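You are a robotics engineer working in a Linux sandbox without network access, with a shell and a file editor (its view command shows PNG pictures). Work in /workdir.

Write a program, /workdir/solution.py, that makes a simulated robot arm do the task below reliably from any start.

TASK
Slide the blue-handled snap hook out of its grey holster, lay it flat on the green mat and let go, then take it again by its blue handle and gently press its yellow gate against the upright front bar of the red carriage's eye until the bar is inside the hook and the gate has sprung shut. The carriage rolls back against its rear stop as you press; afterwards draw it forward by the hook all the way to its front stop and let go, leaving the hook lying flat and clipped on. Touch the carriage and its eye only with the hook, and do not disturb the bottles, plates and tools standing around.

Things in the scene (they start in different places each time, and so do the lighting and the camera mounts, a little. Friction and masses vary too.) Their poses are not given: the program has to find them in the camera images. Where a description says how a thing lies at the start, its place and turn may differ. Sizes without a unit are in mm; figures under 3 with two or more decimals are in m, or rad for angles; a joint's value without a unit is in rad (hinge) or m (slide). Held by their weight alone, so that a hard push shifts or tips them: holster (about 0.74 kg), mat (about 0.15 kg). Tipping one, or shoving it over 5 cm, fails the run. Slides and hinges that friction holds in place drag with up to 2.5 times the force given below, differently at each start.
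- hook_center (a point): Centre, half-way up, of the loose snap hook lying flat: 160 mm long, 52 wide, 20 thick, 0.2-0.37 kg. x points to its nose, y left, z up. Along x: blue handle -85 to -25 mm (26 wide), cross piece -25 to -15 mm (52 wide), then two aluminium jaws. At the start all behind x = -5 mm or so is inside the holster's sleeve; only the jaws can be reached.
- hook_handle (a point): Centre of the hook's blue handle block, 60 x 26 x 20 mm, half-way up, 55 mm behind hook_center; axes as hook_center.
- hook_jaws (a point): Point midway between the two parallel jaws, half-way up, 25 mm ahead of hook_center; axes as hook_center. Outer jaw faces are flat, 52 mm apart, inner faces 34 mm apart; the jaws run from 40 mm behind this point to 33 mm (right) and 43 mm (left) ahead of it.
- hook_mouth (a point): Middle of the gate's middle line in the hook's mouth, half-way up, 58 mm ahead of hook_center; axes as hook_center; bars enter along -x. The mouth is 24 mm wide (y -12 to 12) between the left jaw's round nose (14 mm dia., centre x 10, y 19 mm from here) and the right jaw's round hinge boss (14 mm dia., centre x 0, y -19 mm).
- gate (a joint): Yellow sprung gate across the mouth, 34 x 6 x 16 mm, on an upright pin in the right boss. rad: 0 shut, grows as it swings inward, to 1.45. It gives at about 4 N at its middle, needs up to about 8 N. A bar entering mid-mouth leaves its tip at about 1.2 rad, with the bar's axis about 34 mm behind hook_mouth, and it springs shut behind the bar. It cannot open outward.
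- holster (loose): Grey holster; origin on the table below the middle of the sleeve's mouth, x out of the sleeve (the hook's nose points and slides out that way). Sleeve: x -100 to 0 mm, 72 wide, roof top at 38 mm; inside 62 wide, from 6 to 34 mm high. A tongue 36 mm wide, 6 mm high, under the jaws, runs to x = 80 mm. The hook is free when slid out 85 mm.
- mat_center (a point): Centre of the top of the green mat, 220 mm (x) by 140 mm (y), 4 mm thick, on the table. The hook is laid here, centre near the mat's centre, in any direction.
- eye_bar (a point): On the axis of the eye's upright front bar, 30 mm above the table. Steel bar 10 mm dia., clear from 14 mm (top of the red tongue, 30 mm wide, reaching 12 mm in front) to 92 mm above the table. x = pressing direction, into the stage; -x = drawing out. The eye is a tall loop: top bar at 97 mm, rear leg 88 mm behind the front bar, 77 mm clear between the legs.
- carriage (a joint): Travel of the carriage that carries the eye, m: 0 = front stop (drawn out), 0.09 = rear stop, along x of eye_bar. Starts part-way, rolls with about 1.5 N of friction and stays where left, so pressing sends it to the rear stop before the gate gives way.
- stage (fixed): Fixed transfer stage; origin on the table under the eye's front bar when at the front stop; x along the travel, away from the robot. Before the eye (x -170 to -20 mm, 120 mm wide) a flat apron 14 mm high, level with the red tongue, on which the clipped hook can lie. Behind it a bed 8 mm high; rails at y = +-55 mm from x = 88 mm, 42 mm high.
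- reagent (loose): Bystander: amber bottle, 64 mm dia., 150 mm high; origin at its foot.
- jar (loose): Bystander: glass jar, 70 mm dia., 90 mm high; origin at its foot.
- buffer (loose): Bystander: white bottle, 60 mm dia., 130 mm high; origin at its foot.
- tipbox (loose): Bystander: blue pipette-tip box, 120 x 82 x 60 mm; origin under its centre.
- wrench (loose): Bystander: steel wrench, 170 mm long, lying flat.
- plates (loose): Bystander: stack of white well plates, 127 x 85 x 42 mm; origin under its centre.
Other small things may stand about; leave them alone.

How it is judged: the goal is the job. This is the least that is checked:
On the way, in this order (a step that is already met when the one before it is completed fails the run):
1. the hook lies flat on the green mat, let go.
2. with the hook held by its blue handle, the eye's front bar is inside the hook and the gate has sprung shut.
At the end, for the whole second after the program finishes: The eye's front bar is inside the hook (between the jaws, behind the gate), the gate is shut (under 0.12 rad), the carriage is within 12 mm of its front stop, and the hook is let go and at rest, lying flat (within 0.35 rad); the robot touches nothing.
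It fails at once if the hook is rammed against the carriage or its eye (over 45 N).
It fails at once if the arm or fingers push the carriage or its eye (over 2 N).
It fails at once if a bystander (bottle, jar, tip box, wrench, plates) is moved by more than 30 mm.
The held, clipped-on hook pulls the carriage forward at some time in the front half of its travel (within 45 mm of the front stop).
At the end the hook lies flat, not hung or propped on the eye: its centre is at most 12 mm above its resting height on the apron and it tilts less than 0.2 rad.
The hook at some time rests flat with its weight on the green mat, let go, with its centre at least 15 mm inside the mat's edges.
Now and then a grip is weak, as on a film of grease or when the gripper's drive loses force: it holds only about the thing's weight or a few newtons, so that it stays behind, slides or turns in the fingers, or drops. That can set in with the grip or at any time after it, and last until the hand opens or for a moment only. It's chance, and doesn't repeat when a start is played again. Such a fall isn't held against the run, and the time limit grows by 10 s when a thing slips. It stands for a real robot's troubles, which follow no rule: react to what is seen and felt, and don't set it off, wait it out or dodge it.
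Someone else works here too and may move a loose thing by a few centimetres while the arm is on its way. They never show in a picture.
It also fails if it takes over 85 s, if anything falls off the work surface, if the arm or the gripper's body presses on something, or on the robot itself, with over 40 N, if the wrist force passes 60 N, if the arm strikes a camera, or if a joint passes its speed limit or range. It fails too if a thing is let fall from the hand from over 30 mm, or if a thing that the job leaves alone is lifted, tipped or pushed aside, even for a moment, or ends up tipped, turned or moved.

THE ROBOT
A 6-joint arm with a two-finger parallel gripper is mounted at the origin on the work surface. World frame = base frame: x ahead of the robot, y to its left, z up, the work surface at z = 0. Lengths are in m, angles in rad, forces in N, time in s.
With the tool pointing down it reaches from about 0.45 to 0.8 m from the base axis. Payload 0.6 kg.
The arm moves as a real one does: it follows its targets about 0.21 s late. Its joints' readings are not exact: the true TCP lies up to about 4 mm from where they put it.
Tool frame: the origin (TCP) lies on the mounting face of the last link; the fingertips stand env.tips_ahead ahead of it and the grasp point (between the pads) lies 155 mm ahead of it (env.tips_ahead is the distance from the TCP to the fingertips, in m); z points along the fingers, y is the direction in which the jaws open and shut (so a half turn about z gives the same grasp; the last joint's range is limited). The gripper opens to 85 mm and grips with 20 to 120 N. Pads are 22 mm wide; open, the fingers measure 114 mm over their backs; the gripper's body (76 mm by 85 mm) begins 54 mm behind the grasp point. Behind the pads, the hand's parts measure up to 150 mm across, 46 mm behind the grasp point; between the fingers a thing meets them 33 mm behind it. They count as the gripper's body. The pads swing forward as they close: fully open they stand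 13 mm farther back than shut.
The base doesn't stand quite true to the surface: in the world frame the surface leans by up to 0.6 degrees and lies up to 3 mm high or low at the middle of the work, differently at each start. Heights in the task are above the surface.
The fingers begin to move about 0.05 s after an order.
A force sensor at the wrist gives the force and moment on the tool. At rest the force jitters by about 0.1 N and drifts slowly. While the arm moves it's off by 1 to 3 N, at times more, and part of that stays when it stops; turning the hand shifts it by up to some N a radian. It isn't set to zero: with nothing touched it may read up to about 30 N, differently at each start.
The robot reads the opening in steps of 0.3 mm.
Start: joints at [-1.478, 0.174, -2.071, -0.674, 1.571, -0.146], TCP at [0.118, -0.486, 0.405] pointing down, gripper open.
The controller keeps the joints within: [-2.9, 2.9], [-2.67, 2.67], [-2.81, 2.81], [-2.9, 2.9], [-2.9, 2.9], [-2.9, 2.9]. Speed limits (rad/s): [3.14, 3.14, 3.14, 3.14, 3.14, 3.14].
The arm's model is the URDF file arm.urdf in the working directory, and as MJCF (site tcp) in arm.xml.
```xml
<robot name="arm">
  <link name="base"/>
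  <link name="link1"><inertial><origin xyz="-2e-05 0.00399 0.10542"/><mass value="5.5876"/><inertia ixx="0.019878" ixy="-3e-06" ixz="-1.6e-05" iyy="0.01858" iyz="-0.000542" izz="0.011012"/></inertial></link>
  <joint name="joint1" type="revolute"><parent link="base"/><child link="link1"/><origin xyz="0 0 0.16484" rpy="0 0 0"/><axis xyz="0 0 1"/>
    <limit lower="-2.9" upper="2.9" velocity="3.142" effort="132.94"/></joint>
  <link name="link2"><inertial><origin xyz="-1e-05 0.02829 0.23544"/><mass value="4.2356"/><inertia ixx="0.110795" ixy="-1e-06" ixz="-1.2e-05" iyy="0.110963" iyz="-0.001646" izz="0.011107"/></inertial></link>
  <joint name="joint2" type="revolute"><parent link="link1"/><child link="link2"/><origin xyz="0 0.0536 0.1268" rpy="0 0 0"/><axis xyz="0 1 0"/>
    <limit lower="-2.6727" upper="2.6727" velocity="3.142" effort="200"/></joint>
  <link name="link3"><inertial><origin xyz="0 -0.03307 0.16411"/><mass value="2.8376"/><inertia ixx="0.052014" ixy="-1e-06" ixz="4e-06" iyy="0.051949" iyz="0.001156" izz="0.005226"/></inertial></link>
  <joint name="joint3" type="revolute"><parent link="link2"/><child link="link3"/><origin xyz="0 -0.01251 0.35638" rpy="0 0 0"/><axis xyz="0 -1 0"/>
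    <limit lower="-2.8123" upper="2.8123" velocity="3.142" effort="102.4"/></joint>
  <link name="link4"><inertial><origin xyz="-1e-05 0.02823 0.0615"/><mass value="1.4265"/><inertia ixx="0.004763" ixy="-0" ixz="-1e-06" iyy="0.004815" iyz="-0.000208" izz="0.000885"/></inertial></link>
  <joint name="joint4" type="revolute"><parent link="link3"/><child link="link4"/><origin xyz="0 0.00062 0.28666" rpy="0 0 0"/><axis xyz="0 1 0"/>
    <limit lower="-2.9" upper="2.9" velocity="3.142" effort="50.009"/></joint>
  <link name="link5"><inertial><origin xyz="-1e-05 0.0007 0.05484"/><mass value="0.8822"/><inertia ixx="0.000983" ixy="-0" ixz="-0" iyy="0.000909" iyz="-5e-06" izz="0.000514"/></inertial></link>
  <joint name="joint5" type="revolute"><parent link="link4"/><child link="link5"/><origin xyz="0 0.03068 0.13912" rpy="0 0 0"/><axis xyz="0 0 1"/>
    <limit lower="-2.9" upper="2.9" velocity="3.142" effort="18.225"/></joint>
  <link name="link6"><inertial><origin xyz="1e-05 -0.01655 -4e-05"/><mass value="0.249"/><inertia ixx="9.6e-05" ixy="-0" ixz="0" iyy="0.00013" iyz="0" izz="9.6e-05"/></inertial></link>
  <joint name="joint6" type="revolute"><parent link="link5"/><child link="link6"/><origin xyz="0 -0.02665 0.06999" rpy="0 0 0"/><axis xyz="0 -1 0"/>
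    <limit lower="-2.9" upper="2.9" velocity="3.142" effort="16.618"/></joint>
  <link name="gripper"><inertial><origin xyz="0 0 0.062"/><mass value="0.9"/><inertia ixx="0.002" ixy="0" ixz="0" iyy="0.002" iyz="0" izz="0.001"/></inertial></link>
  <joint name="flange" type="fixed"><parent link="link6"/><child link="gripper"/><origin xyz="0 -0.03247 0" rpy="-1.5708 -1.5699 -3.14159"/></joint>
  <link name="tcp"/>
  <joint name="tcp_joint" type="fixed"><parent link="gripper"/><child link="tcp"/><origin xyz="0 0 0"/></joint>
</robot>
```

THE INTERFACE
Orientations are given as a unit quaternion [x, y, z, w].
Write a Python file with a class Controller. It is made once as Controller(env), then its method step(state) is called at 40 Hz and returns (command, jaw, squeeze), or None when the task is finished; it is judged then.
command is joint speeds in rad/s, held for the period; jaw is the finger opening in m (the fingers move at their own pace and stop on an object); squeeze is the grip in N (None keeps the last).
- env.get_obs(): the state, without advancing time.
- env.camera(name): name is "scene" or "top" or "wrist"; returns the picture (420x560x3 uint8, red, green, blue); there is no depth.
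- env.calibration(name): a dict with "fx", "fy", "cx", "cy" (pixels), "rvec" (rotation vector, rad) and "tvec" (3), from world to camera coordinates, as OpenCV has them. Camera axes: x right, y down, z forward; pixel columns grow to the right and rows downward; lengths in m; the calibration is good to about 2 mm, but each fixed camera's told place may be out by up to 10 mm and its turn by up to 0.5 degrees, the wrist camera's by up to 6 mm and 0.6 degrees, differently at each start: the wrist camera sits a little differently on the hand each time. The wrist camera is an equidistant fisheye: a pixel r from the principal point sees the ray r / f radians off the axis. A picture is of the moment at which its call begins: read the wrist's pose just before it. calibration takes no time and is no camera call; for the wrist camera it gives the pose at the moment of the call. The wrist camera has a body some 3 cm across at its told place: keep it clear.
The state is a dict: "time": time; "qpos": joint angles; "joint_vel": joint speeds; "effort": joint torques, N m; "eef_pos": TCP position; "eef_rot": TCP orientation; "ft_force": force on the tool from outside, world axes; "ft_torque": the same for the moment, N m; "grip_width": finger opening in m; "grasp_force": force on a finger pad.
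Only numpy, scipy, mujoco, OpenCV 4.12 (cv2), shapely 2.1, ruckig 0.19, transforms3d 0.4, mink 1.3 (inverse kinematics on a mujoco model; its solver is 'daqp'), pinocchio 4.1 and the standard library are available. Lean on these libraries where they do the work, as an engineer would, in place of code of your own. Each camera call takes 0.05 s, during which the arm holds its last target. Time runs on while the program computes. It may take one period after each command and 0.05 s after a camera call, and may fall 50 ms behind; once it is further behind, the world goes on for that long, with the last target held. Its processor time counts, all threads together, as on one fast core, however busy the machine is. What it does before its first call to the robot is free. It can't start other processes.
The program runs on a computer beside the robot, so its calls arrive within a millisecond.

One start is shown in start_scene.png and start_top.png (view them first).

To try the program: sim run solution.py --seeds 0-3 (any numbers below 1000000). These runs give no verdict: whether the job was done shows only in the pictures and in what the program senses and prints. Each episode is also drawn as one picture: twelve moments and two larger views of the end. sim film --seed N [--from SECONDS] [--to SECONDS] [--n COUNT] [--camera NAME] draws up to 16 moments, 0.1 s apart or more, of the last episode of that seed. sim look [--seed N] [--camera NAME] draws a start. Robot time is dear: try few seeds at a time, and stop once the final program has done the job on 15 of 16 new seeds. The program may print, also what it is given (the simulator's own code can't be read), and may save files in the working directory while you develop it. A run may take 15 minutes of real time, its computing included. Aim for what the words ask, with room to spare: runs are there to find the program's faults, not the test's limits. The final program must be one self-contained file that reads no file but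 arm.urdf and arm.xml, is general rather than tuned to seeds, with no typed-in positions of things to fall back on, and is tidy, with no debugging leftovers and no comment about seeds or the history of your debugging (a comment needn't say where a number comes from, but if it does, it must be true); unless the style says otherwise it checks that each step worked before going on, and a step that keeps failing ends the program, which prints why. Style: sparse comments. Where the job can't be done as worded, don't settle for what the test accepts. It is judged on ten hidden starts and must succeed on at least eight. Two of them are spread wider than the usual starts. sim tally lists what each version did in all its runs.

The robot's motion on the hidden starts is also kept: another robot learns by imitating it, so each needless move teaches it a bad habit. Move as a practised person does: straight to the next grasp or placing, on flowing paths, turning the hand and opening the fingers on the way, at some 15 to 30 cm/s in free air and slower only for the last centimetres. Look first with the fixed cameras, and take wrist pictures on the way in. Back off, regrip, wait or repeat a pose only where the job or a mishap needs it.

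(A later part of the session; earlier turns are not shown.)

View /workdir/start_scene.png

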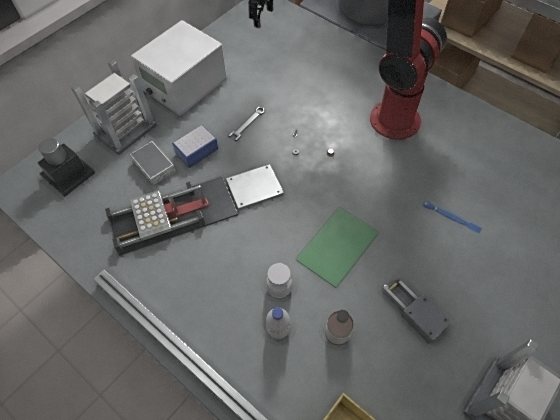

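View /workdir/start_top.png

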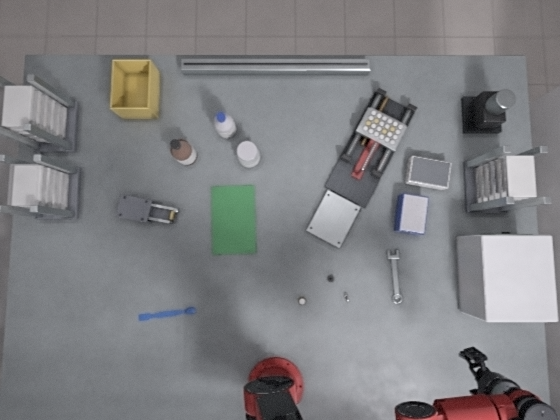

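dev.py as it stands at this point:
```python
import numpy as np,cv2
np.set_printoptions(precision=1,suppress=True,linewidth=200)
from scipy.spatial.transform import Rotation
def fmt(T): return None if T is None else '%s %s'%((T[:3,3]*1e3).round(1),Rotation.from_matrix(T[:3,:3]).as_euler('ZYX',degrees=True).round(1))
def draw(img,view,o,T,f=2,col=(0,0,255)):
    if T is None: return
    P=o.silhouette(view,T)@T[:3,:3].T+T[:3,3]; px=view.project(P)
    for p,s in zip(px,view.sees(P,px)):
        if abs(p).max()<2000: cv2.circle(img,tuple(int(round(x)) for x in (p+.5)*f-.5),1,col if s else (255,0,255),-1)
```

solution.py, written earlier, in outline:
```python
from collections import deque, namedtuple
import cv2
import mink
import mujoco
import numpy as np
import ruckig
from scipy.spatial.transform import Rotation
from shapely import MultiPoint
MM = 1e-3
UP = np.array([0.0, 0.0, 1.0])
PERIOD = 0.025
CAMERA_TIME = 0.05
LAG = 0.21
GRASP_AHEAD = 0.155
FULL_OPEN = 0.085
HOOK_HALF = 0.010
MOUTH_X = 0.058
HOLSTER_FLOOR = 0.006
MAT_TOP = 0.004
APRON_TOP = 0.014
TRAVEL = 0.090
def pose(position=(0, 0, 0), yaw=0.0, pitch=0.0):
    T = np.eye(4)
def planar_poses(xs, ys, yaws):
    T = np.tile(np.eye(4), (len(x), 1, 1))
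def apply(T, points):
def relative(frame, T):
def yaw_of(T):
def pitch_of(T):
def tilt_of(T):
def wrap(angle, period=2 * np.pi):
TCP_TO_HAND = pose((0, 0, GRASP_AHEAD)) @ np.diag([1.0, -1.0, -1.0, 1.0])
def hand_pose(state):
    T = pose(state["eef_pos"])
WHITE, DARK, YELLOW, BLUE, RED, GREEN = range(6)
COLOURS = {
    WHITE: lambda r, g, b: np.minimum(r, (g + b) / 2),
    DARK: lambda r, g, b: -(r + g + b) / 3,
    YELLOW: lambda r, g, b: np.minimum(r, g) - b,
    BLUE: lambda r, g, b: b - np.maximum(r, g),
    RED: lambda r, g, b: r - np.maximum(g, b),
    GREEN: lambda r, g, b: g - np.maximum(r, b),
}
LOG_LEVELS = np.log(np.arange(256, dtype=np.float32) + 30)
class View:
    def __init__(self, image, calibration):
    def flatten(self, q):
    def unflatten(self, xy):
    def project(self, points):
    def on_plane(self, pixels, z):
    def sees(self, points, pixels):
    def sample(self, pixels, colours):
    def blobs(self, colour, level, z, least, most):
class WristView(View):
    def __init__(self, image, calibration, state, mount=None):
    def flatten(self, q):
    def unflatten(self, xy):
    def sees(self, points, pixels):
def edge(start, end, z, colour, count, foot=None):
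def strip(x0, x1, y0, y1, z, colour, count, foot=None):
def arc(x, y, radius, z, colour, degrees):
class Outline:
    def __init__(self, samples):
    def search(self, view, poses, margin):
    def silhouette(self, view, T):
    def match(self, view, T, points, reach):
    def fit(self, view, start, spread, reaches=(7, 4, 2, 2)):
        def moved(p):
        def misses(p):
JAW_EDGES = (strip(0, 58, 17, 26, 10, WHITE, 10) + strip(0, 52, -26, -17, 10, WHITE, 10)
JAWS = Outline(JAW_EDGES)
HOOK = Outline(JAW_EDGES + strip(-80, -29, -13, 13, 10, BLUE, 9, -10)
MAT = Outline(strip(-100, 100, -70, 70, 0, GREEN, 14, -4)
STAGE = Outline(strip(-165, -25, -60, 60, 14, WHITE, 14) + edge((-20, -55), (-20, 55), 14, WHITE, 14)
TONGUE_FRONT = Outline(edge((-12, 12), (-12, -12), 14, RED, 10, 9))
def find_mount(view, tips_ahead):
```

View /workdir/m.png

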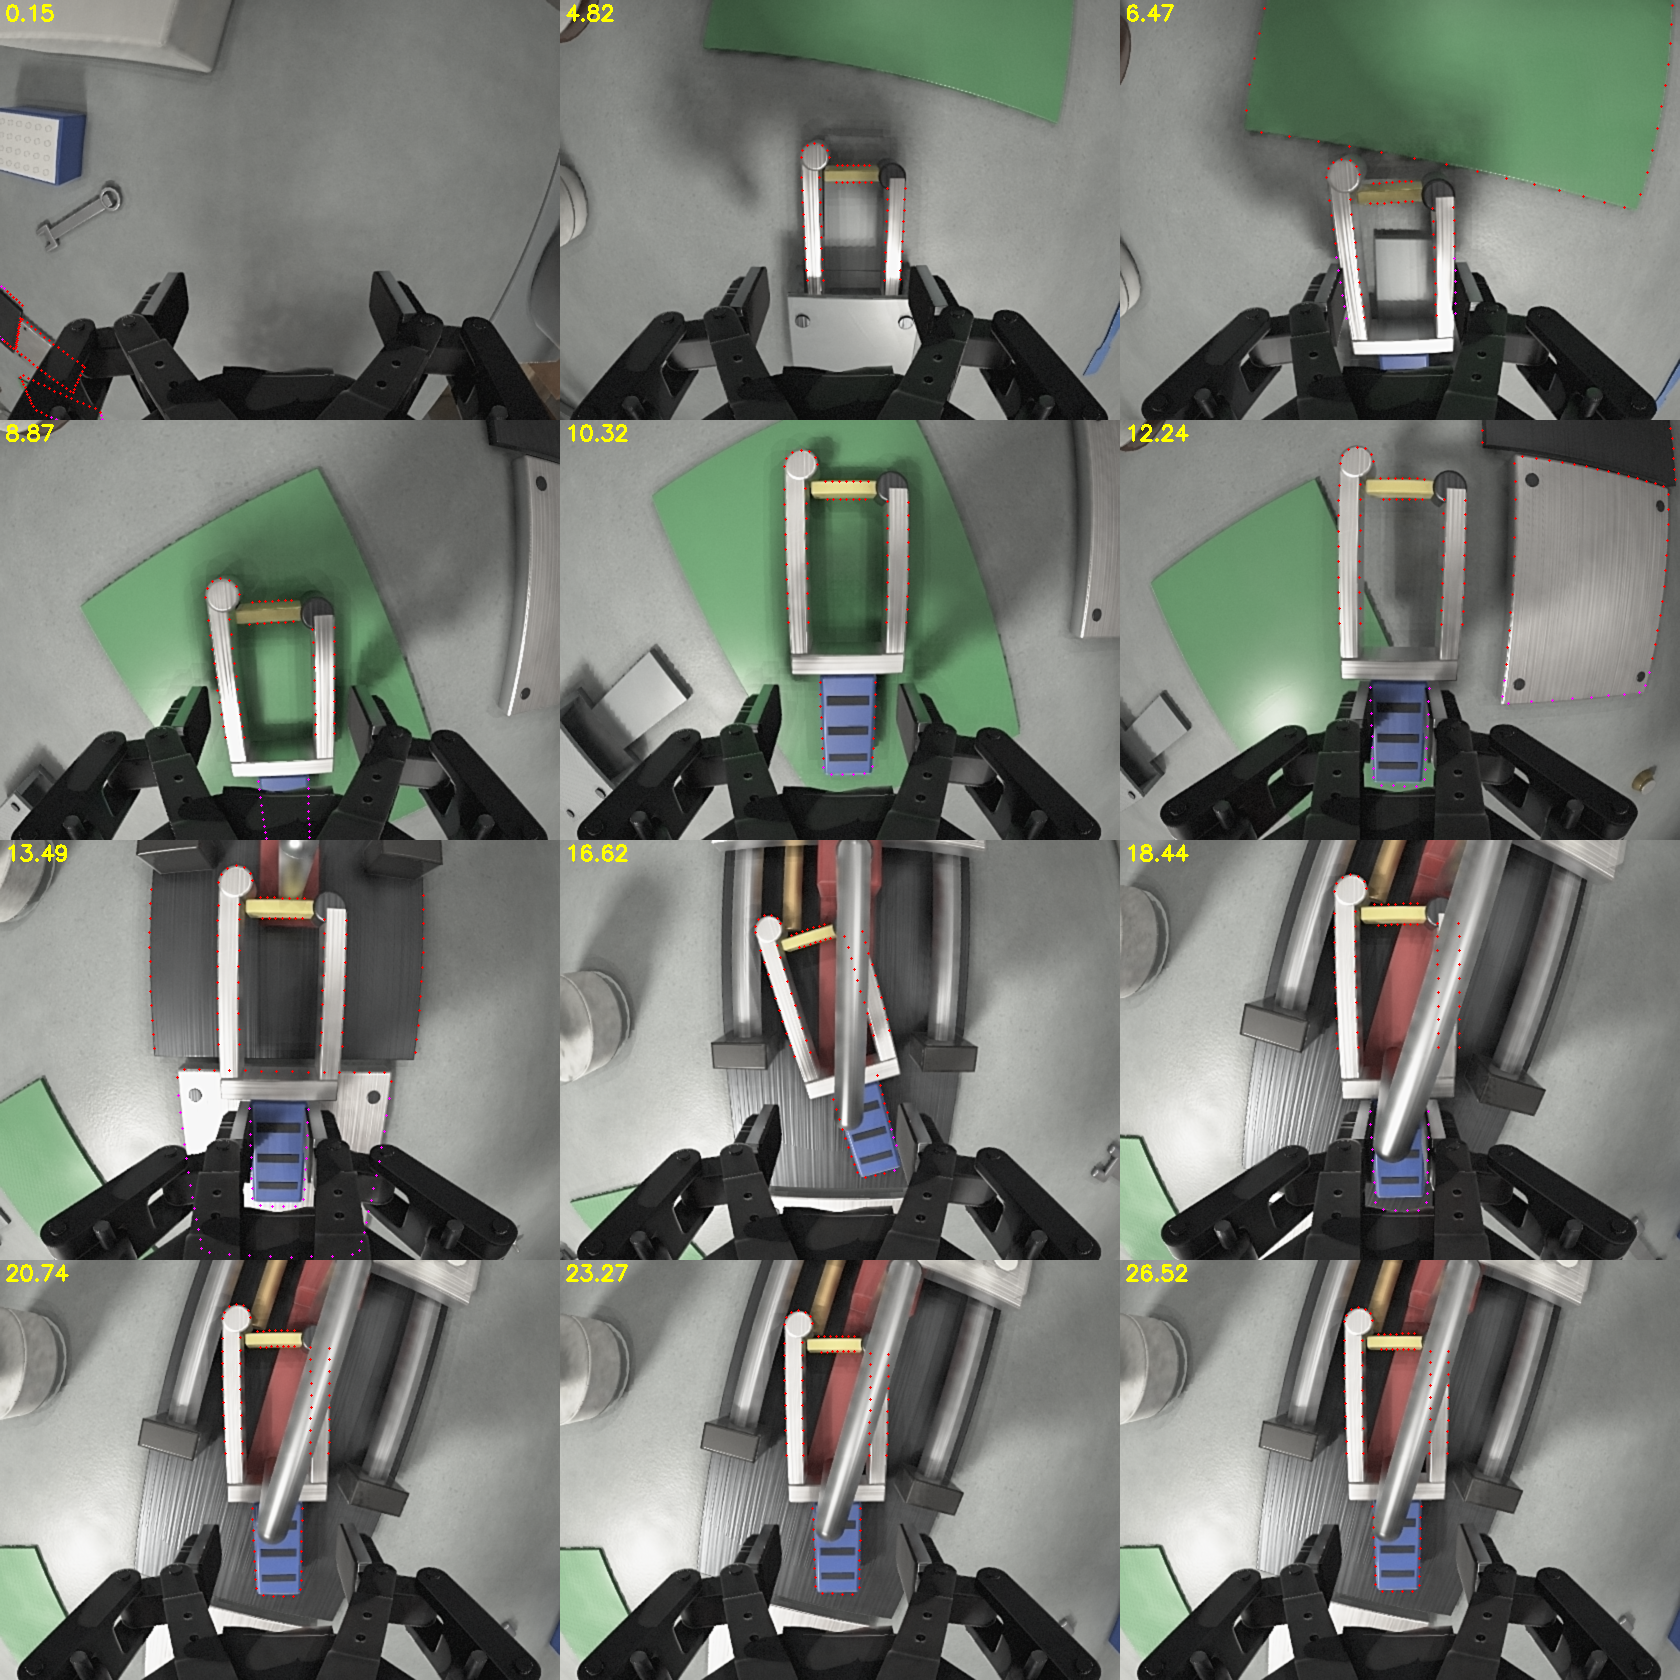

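```bash
cd /workdir; cat > t6.py <<'E'
import pickle,numpy as np
from scipy.optimize import least_squares
from scipy.signal import lfilter
np.set_printoptions(precision=1,suppress=True,linewidth=200)
log,EV,fixed=pickle.load(open('data/run_241.pkl','rb'))
q0=log[0][0]['qpos']; print((np.array([-1.478, 0.174, -2.071, -0.674, 1.571, -0.146])-q0)*1e3)
log=log[:-1]
T=np.array([l[0]['time'] for l in log]);Q=np.array([l[0]['qpos'] for l in log]);C=q0+np.cumsum([l[5][0]*.025 for l in log],0)
for t in (5.6,8.9,10.9,18.4,21.7): i=np.searchsorted(T,t); print(t,(Q[i]-C[i-1])*1e3)
tt=np.arange(0,13.5,.005); Ct=np.stack([np.interp(tt,np.c_[T[1:]-.025,T[1:]].ravel(),np.c_[np.r_[q0[j],C[:-2,j]],C[:-1,j]].ravel()) for j in range(6)],1)
m=(T>1)&(T<13)
for j in (0,1,2,3,5):
    def f(p):
        y=Ct[:,j]-q0[j]
        for tau in p[1:3]: a=np.exp(-.005/tau); y=lfilter([1-a],[1,-a],y)
        return np.interp(T[m]-p[0],tt,y)+q0[j]+p[3]-Q[m,j]
    r=least_squares(f,[.07,.05,.08,0],bounds=([0,.001,.001,-1],[1,1,1,1])); print(j,r.x*1e3,r.fun.std()*1e3,abs(r.fun).max()*1e3)
E
python3 t6.py
```

```text
[ 0.3 -5.5  9.  -5.5  0.2  0.3]
5.6 [ 0.  -6.6 11.1 -7.1  0.6  0.4]
8.9 [-0.1 -2.2 10.7 -7.8  0.4  0.1]
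10.9 [ 0.  -6.7 10.6 -6.6 -0.5 -0.2]
18.4 [ 0.2 -6.9  8.9 -5.7  0.  -0.2]
21.7 [ 0.3 -7.   9.7 -5.7 -0.2 -0.3]
0 [ 70.7  24.7 109.3   0.2] 0.5349001715166899 1.5931056661161458
1 [71.6 37.9 98.1 -6.5] 1.1386355659373548 2.5447913663633193
2 [ 76.7  12.6 121.8   8.5] 1.1196578513671425 3.042286336041311
3 [28.6 89.5 89.5 -4.9] 1.0951536234163306 3.785594555765881
5 [ 30.8  64.2 111.4   0.1] 0.25447306945671333 1.1109406598615035
```

```bash
cd /workdir; cp data/run_241.pkl data/old0.pkl; cat > t7.py <<'E'
import pickle; from solution import *; from dev import *
log,EV,fixed=pickle.load(open('data/old0.pkl','rb'))
outer=edge((58,26),(0,26),10,WHITE,14)+edge((0,-26),(52,-26),10,WHITE,14)
inner=lambda f:edge((0,17),(52,17),10,WHITE,6,f)+edge((48,-17),(0,-17),10,WHITE,6,f)
rest=arc(68, 19, 7, 10, WHITE, range(-90, 120, 30))+ edge((55, 9), (55, -9), 8, YELLOW, 7, -8) + edge((61, -9), (61, 9), 8, YELLOW, 7, -8)+edge((58,-24),(58,-19),10,WHITE,3)
back=strip(-80, -29, -13, 13, 10, BLUE, 9, -10)+ edge((-85, 9), (-85, -9), 10, BLUE, 4, -10)+edge((-25,-9),(-25,9),10,BLUE,4)+edge((-25,24),(-25,16),10,WHITE,3)+edge((-25,-16),(-25,-24),10,WHITE,3)
M=[Outline(outer+rest+back),Outline(outer+inner(None)+rest+back),Outline(outer+inner(-10)+rest+back)]
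for e in EV[1:45]:
    v=WristView.__new__(WristView); v.__dict__=dict(e['v']); v.image=LOG_LEVELS[v.image]
    f=[x for x in e['fits'] if x[0] in('HOOK','JAWS')]
    if not f: continue
    T=pose(f[0][1][:3,3],yaw_of(f[0][1]))
    print('%.2f'%e['t'],' | '.join('%s %.2f'%(fmt(r[0]),r[1]) for r in (m.fit(v,T,(3,2,3,5,60,40)) for m in M)))
    if abs(e['t']-10.32)<.05 or abs(e['t']-6.97)<.05:
        im=cv2.resize(e['v']['image'][...,::-1],None,fx=4,fy=4,interpolation=cv2.INTER_CUBIC); draw(im,v,M[1],M[0].fit(v,T,(3,2,3,3,3,40))[0],4); globals().setdefault('O',[]).append(im[80:1500,780:1480])
cv2.imwrite('z.png',np.hstack(O))
E
python3 t7.py
```

View /workdir/z.png

```text
3.57 [479.6 338.1  17.2] [-79.5   4.2   0. ] 0.67 | [479.6 338.1  17.3] [-79.5   4.2   0. ] 0.69 | [480.5 337.7  17.1] [-80.6   4.7  -0. ] 0.65
3.82 [478.8 336.1  18.2] [-79.8   5.3  -0. ] 0.83 | [478.7 336.   18.3] [-79.6   5.3   0. ] 0.86 | [478.8 336.   18.6] [-79.7   5.4  -0. ] 0.77
4.07 [476.4 340.7  17.5] [-79.3   4.7   0. ] 0.70 | [476.5 340.6  17.8] [-79.4   4.7   0. ] 0.74 | [476.4 340.6  17.9] [-79.3   4.7   0. ] 0.64
4.32 [475.6 339.   15. ] [-79.4   2.1   0. ] 0.61 | [475.7 338.9  15.5] [-79.4   2.1   0. ] 0.66 | [475.6 339.   15.3] [-79.4   2.1   0. ] 0.53
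4.57 [475.3 338.2  15.2] [-79.5   2.   -0. ] 0.69 | [475.3 338.2  15.7] [-79.4   2.1  -0. ] 0.70 | [475.3 338.2  15.2] [-79.5   2.   -0. ] 0.60
4.82 [475.2 338.4  15.2] [-79.5   4.   -0. ] 0.73 | [475.1 338.4  15.5] [-79.4   4.1  -0. ] 0.64 | [475.2 338.4  15.3] [-79.4   4.    0. ] 0.62
5.07 [475.5 337.4  13.9] [-79.8   0.8  -0. ] 0.64 | [475.5 337.   14.1] [-79.5   0.1  -0. ] 0.61 | [475.6 337.2  13.9] [-79.8   0.4   0. ] 0.57
5.72 [482.6 339.4  14.6] [-76.5  -0.3  -0. ] 0.89 | [483.2 339.3  15.6] [-77.   -0.2  -0. ] 0.71 | [483.  339.4  15.3] [-76.9  -0.1  -0. ] 0.73
5.97 [482.5 339.3  14.7] [-76.5  -0.1  -0. ] 0.89 | [483.  339.2  15.7] [-76.9   0.   -0. ] 0.73 | [482.8 339.3  15.3] [-76.9  -0.1  -0. ] 0.71
6.22 [484.2 326.7  14.1] [-76.6  -0.8  -0. ] 0.92 | [484.5 326.6  15.1] [-76.7  -0.6  -0. ] 0.73 | [484.2 326.7  14.4] [-76.6  -0.7  -0. ] 0.71
6.47 [491.  295.1  15.7] [-75.5   2.4  -0. ] 0.83 | [491.4 295.   16.8] [-75.8   2.7  -0. ] 0.73 | [491.2 295.1  15.9] [-75.7   2.5  -0. ] 0.67
6.72 [500.4 261.5  14.1] [-77.2  -1.   -0. ] 0.97 | [500.6 261.3  15. ] [-77.2  -0.9  -0. ] 0.79 | [499.9 261.3  14.5] [-76.8  -0.9  -0.1] 0.88
6.97 [503.2 244.4  19.9] [-76.7   0.1  -0. ] 0.89 | [503.3 244.2  21.2] [-76.5   0.5  -0. ] 0.69 | [503.  244.3  20.4] [-76.5   0.3  -0.1] 0.79
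7.22 [503.3 237.   35. ] [-72.3   0.   -0. ] 0.83 | [503.5 236.8  36.3] [-72.3   0.4  -0. ] 0.71 | [503.5 236.9  36.1] [-72.5   0.2  -0. ] 0.71
7.47 [496.4 211.6  37.8] [-57.4  -0.4  -0. ] 0.86 | [496.6 211.4  39.7] [-57.3   0.1  -0. ] 0.75 | [496.4 211.4  39.1] [-57.3  -0.2  -0.1] 0.75
7.72 [487.6 176.8  36.4] [-37.3  -1.3  -0. ] 0.94 | [487.4 176.5  37. ] [-37.1  -1.   -0. ] 0.79 | [487.4 176.6  36.5] [-37.1  -1.1  -0.1] 0.79
8.87 [484.4 154.7  11.7] [-24.1  -1.4  -0. ] 0.96 | [484.5 154.6  12.1] [-24.1  -1.4  -0. ] 0.84 | [484.4 154.7  11.8] [-24.1  -1.4  -0. ] 0.78
9.32 [484.5 154.7  11.7] [-24.2  -1.5  -0. ] 1.00 | [484.6 154.7  12.2] [-24.2  -1.5  -0. ] 0.88 | [484.5 154.7  11.8] [-24.3  -1.5  -0. ] 0.81
9.57 [483.8 154.7  13. ] [-23.9   0.5   0. ] 0.93 | [483.9 154.7  13.2] [-24.    0.3   0. ] 0.89 | [483.9 154.7  13. ] [-23.9   0.5   0. ] 0.79
9.82 [484.  154.1  13.3] [-24.1   1.5   0. ] 0.91 | [484.  154.1  13.4] [-24.1   1.4   0. ] 0.89 | [484.  154.1  13.3] [-24.1   1.5   0. ] 0.80
10.07 [484.1 153.8  13.3] [-24.    1.4   0. ] 0.91 | [484.1 153.8  13.4] [-24.    1.5  -0. ] 0.88 | [484.1 153.8  13.3] [-24.    1.4  -0. ] 0.82
10.32 [484.1 153.6  13.4] [-24.    1.5   0. ] 0.91 | [484.1 153.6  13.5] [-24.    1.4   0. ] 0.88 | [484.1 153.6  13.5] [-24.    1.5  -0. ] 0.80
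10.99 [486.7 156.8  13.5] [-25.4   1.7   0. ] 0.81 | [486.6 156.8  13.8] [-25.4   1.7   0. ] 0.77 | [486.6 156.7  13.7] [-25.3   1.9  -0. ] 0.67
11.24 [486.6 156.7  13.6] [-25.3   1.8  -0. ] 0.81 | [486.5 156.7  13.8] [-25.4   1.8  -0. ] 0.76 | [486.5 156.6  13.6] [-25.3   1.8  -0. ] 0.68
11.49 [482.6 156.2  21. ] [-25.3   2.2   0. ] 0.87 | [482.5 156.2  21.2] [-25.3   2.2  -0. ] 0.80 | [482.6 156.2  21.2] [-25.3   2.2  -0. ] 0.80
11.74 [485.5 152.   40.8] [-25.2   2.    0. ] 0.85 | [485.5 152.   41. ] [-25.2   2.2   0. ] 0.76 | [485.5 152.   40.8] [-25.1   2.1   0. ] 0.79
11.99 [490.8 118.7  43.7] [-24.8   2.4   0. ] 0.83 | [490.8 118.7  44. ] [-24.9   2.6   0. ] 0.77 | [490.8 118.7  43.8] [-24.8   2.5  -0. ] 0.77
12.24 [500.   67.1  44.8] [-24.6   2.4  -0. ] 0.85 | [499.9  67.1  45.2] [-24.5   2.5   0. ] 0.71 | [499.9  67.1  44.8] [-24.5   2.3  -0. ] 0.79
12.49 [508.   12.8  43. ] [-24.3   1.2   0. ] 0.78 | [507.9  12.9  43.6] [-24.3   1.5   0. ] 0.64 | [508.   12.8  43. ] [-24.3   1.2   0. ] 0.64
12.74 [509.2 -40.3  41.2] [-24.   -0.4   0. ] 0.87 | [509.6 -40.3  42.5] [-24.3   0.6   0. ] 0.62 | [509.2 -40.5  41.5] [-23.9  -0.2  -0. ] 0.79
12.99 [519.1 -66.9  38.4] [-24.7   0.5   0. ] 0.70 | [519.2 -66.8  38.8] [-24.8   0.7   0. ] 0.65 | [519.1 -67.   38.6] [-24.5   0.7  -0. ] 0.65
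13.24 [537.6 -76.9  36.5] [-24.3   1.2   0. ] 0.74 | [537.7 -76.9  36.8] [-24.2   1.4   0. ] 0.70 | [537.6 -76.9  36.5] [-24.3   1.1   0. ] 0.71
13.49 [555.  -85.   36.3] [-23.7   1.3   0. ] 0.76 | [555.  -85.   36.5] [-23.7   1.2   0. ] 0.71 | [555.  -85.   36.3] [-23.7   1.1   0. ] 0.71
13.74 [572.5 -92.9  37.2] [-23.7   1.4   0. ] 0.72 | [572.5 -92.9  37.3] [-23.7   1.4   0. ] 0.71 | [572.5 -92.9  37.2] [-23.7   1.4   0. ] 0.70
13.99 [582.4 -97.4  35.9] [-24.2  -0.8   0. ] 0.74 | [582.4 -97.4  36. ] [-24.2  -1.    0. ] 0.74 | [582.4 -97.4  35.9] [-24.1  -0.8   0.1] 0.73
14.24 [ 599.2 -106.5   36.4] [-24.5  -1.    0. ] 0.74 | [ 599.2 -106.5   36.6] [-24.5  -1.1   0. ] 0.74 | [ 599.1 -106.5   36.5] [-24.4  -0.9   0. ] 0.73
14.49 [ 622.1 -113.6   39.3] [-23.9  -0.7   0. ] 0.78 | [ 622.1 -113.6   39.4] [-23.9  -0.8   0. ] 0.74 | [ 622.1 -113.5   39.3] [-23.9  -0.7   0.1] 0.74
14.74 [ 642.8 -122.8   38.6] [-23.9   0.2   0. ] 0.74 | [ 642.8 -122.8   38.9] [-24.    0.3   0. ] 0.73 | [ 642.8 -122.8   38.7] [-23.9   0.3   0.1] 0.73
16.62 [ 645.1 -124.3   22.7] [-6.6  1.3  0. ] 0.72 | [ 645.2 -124.3   22.8] [-6.6  1.2 -0. ] 0.74 | [ 645.2 -124.3   22.8] [-6.6  1.3  0.1] 0.70
16.87 [ 645.1 -124.2   22.6] [-6.6  1.4  0. ] 0.71 | [ 645.1 -124.2   22.7] [-6.6  1.3  0. ] 0.73 | [ 645.1 -124.2   22.7] [-6.6  1.4  0.1] 0.70
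17.12 [ 645.1 -124.3   22.6] [-6.6  1.4  0. ] 0.71 | [ 645.1 -124.2   22.6] [-6.6  1.3 -0. ] 0.70 | [ 645.1 -124.3   22.7] [-6.6  1.3  0. ] 0.70
17.37 [ 645.1 -124.2   22.5] [-6.6  1.6  0. ] 0.69 | [ 645.1 -124.2   22.6] [-6.6  1.5 -0. ] 0.69 | [ 645.2 -124.2   22.5] [-6.6  1.6  0.1] 0.70
17.62 [ 645.3 -124.4   22.7] [-6.6  2.8 -0. ] 0.70 | [ 645.4 -124.4   22.8] [-6.6  2.6 -0. ] 0.67 | [ 645.4 -124.4   22.9] [-6.6  2.6  0. ] 0.68
18.44 [ 644.9 -126.6   28.3] [-5.4  5.   0. ] 0.69 | [ 645.4 -125.9   26.3] [-5.7  5.2  0. ] 0.68 | [ 645.6 -125.3   24.3] [-6.1  4.7  0.1] 0.65
```

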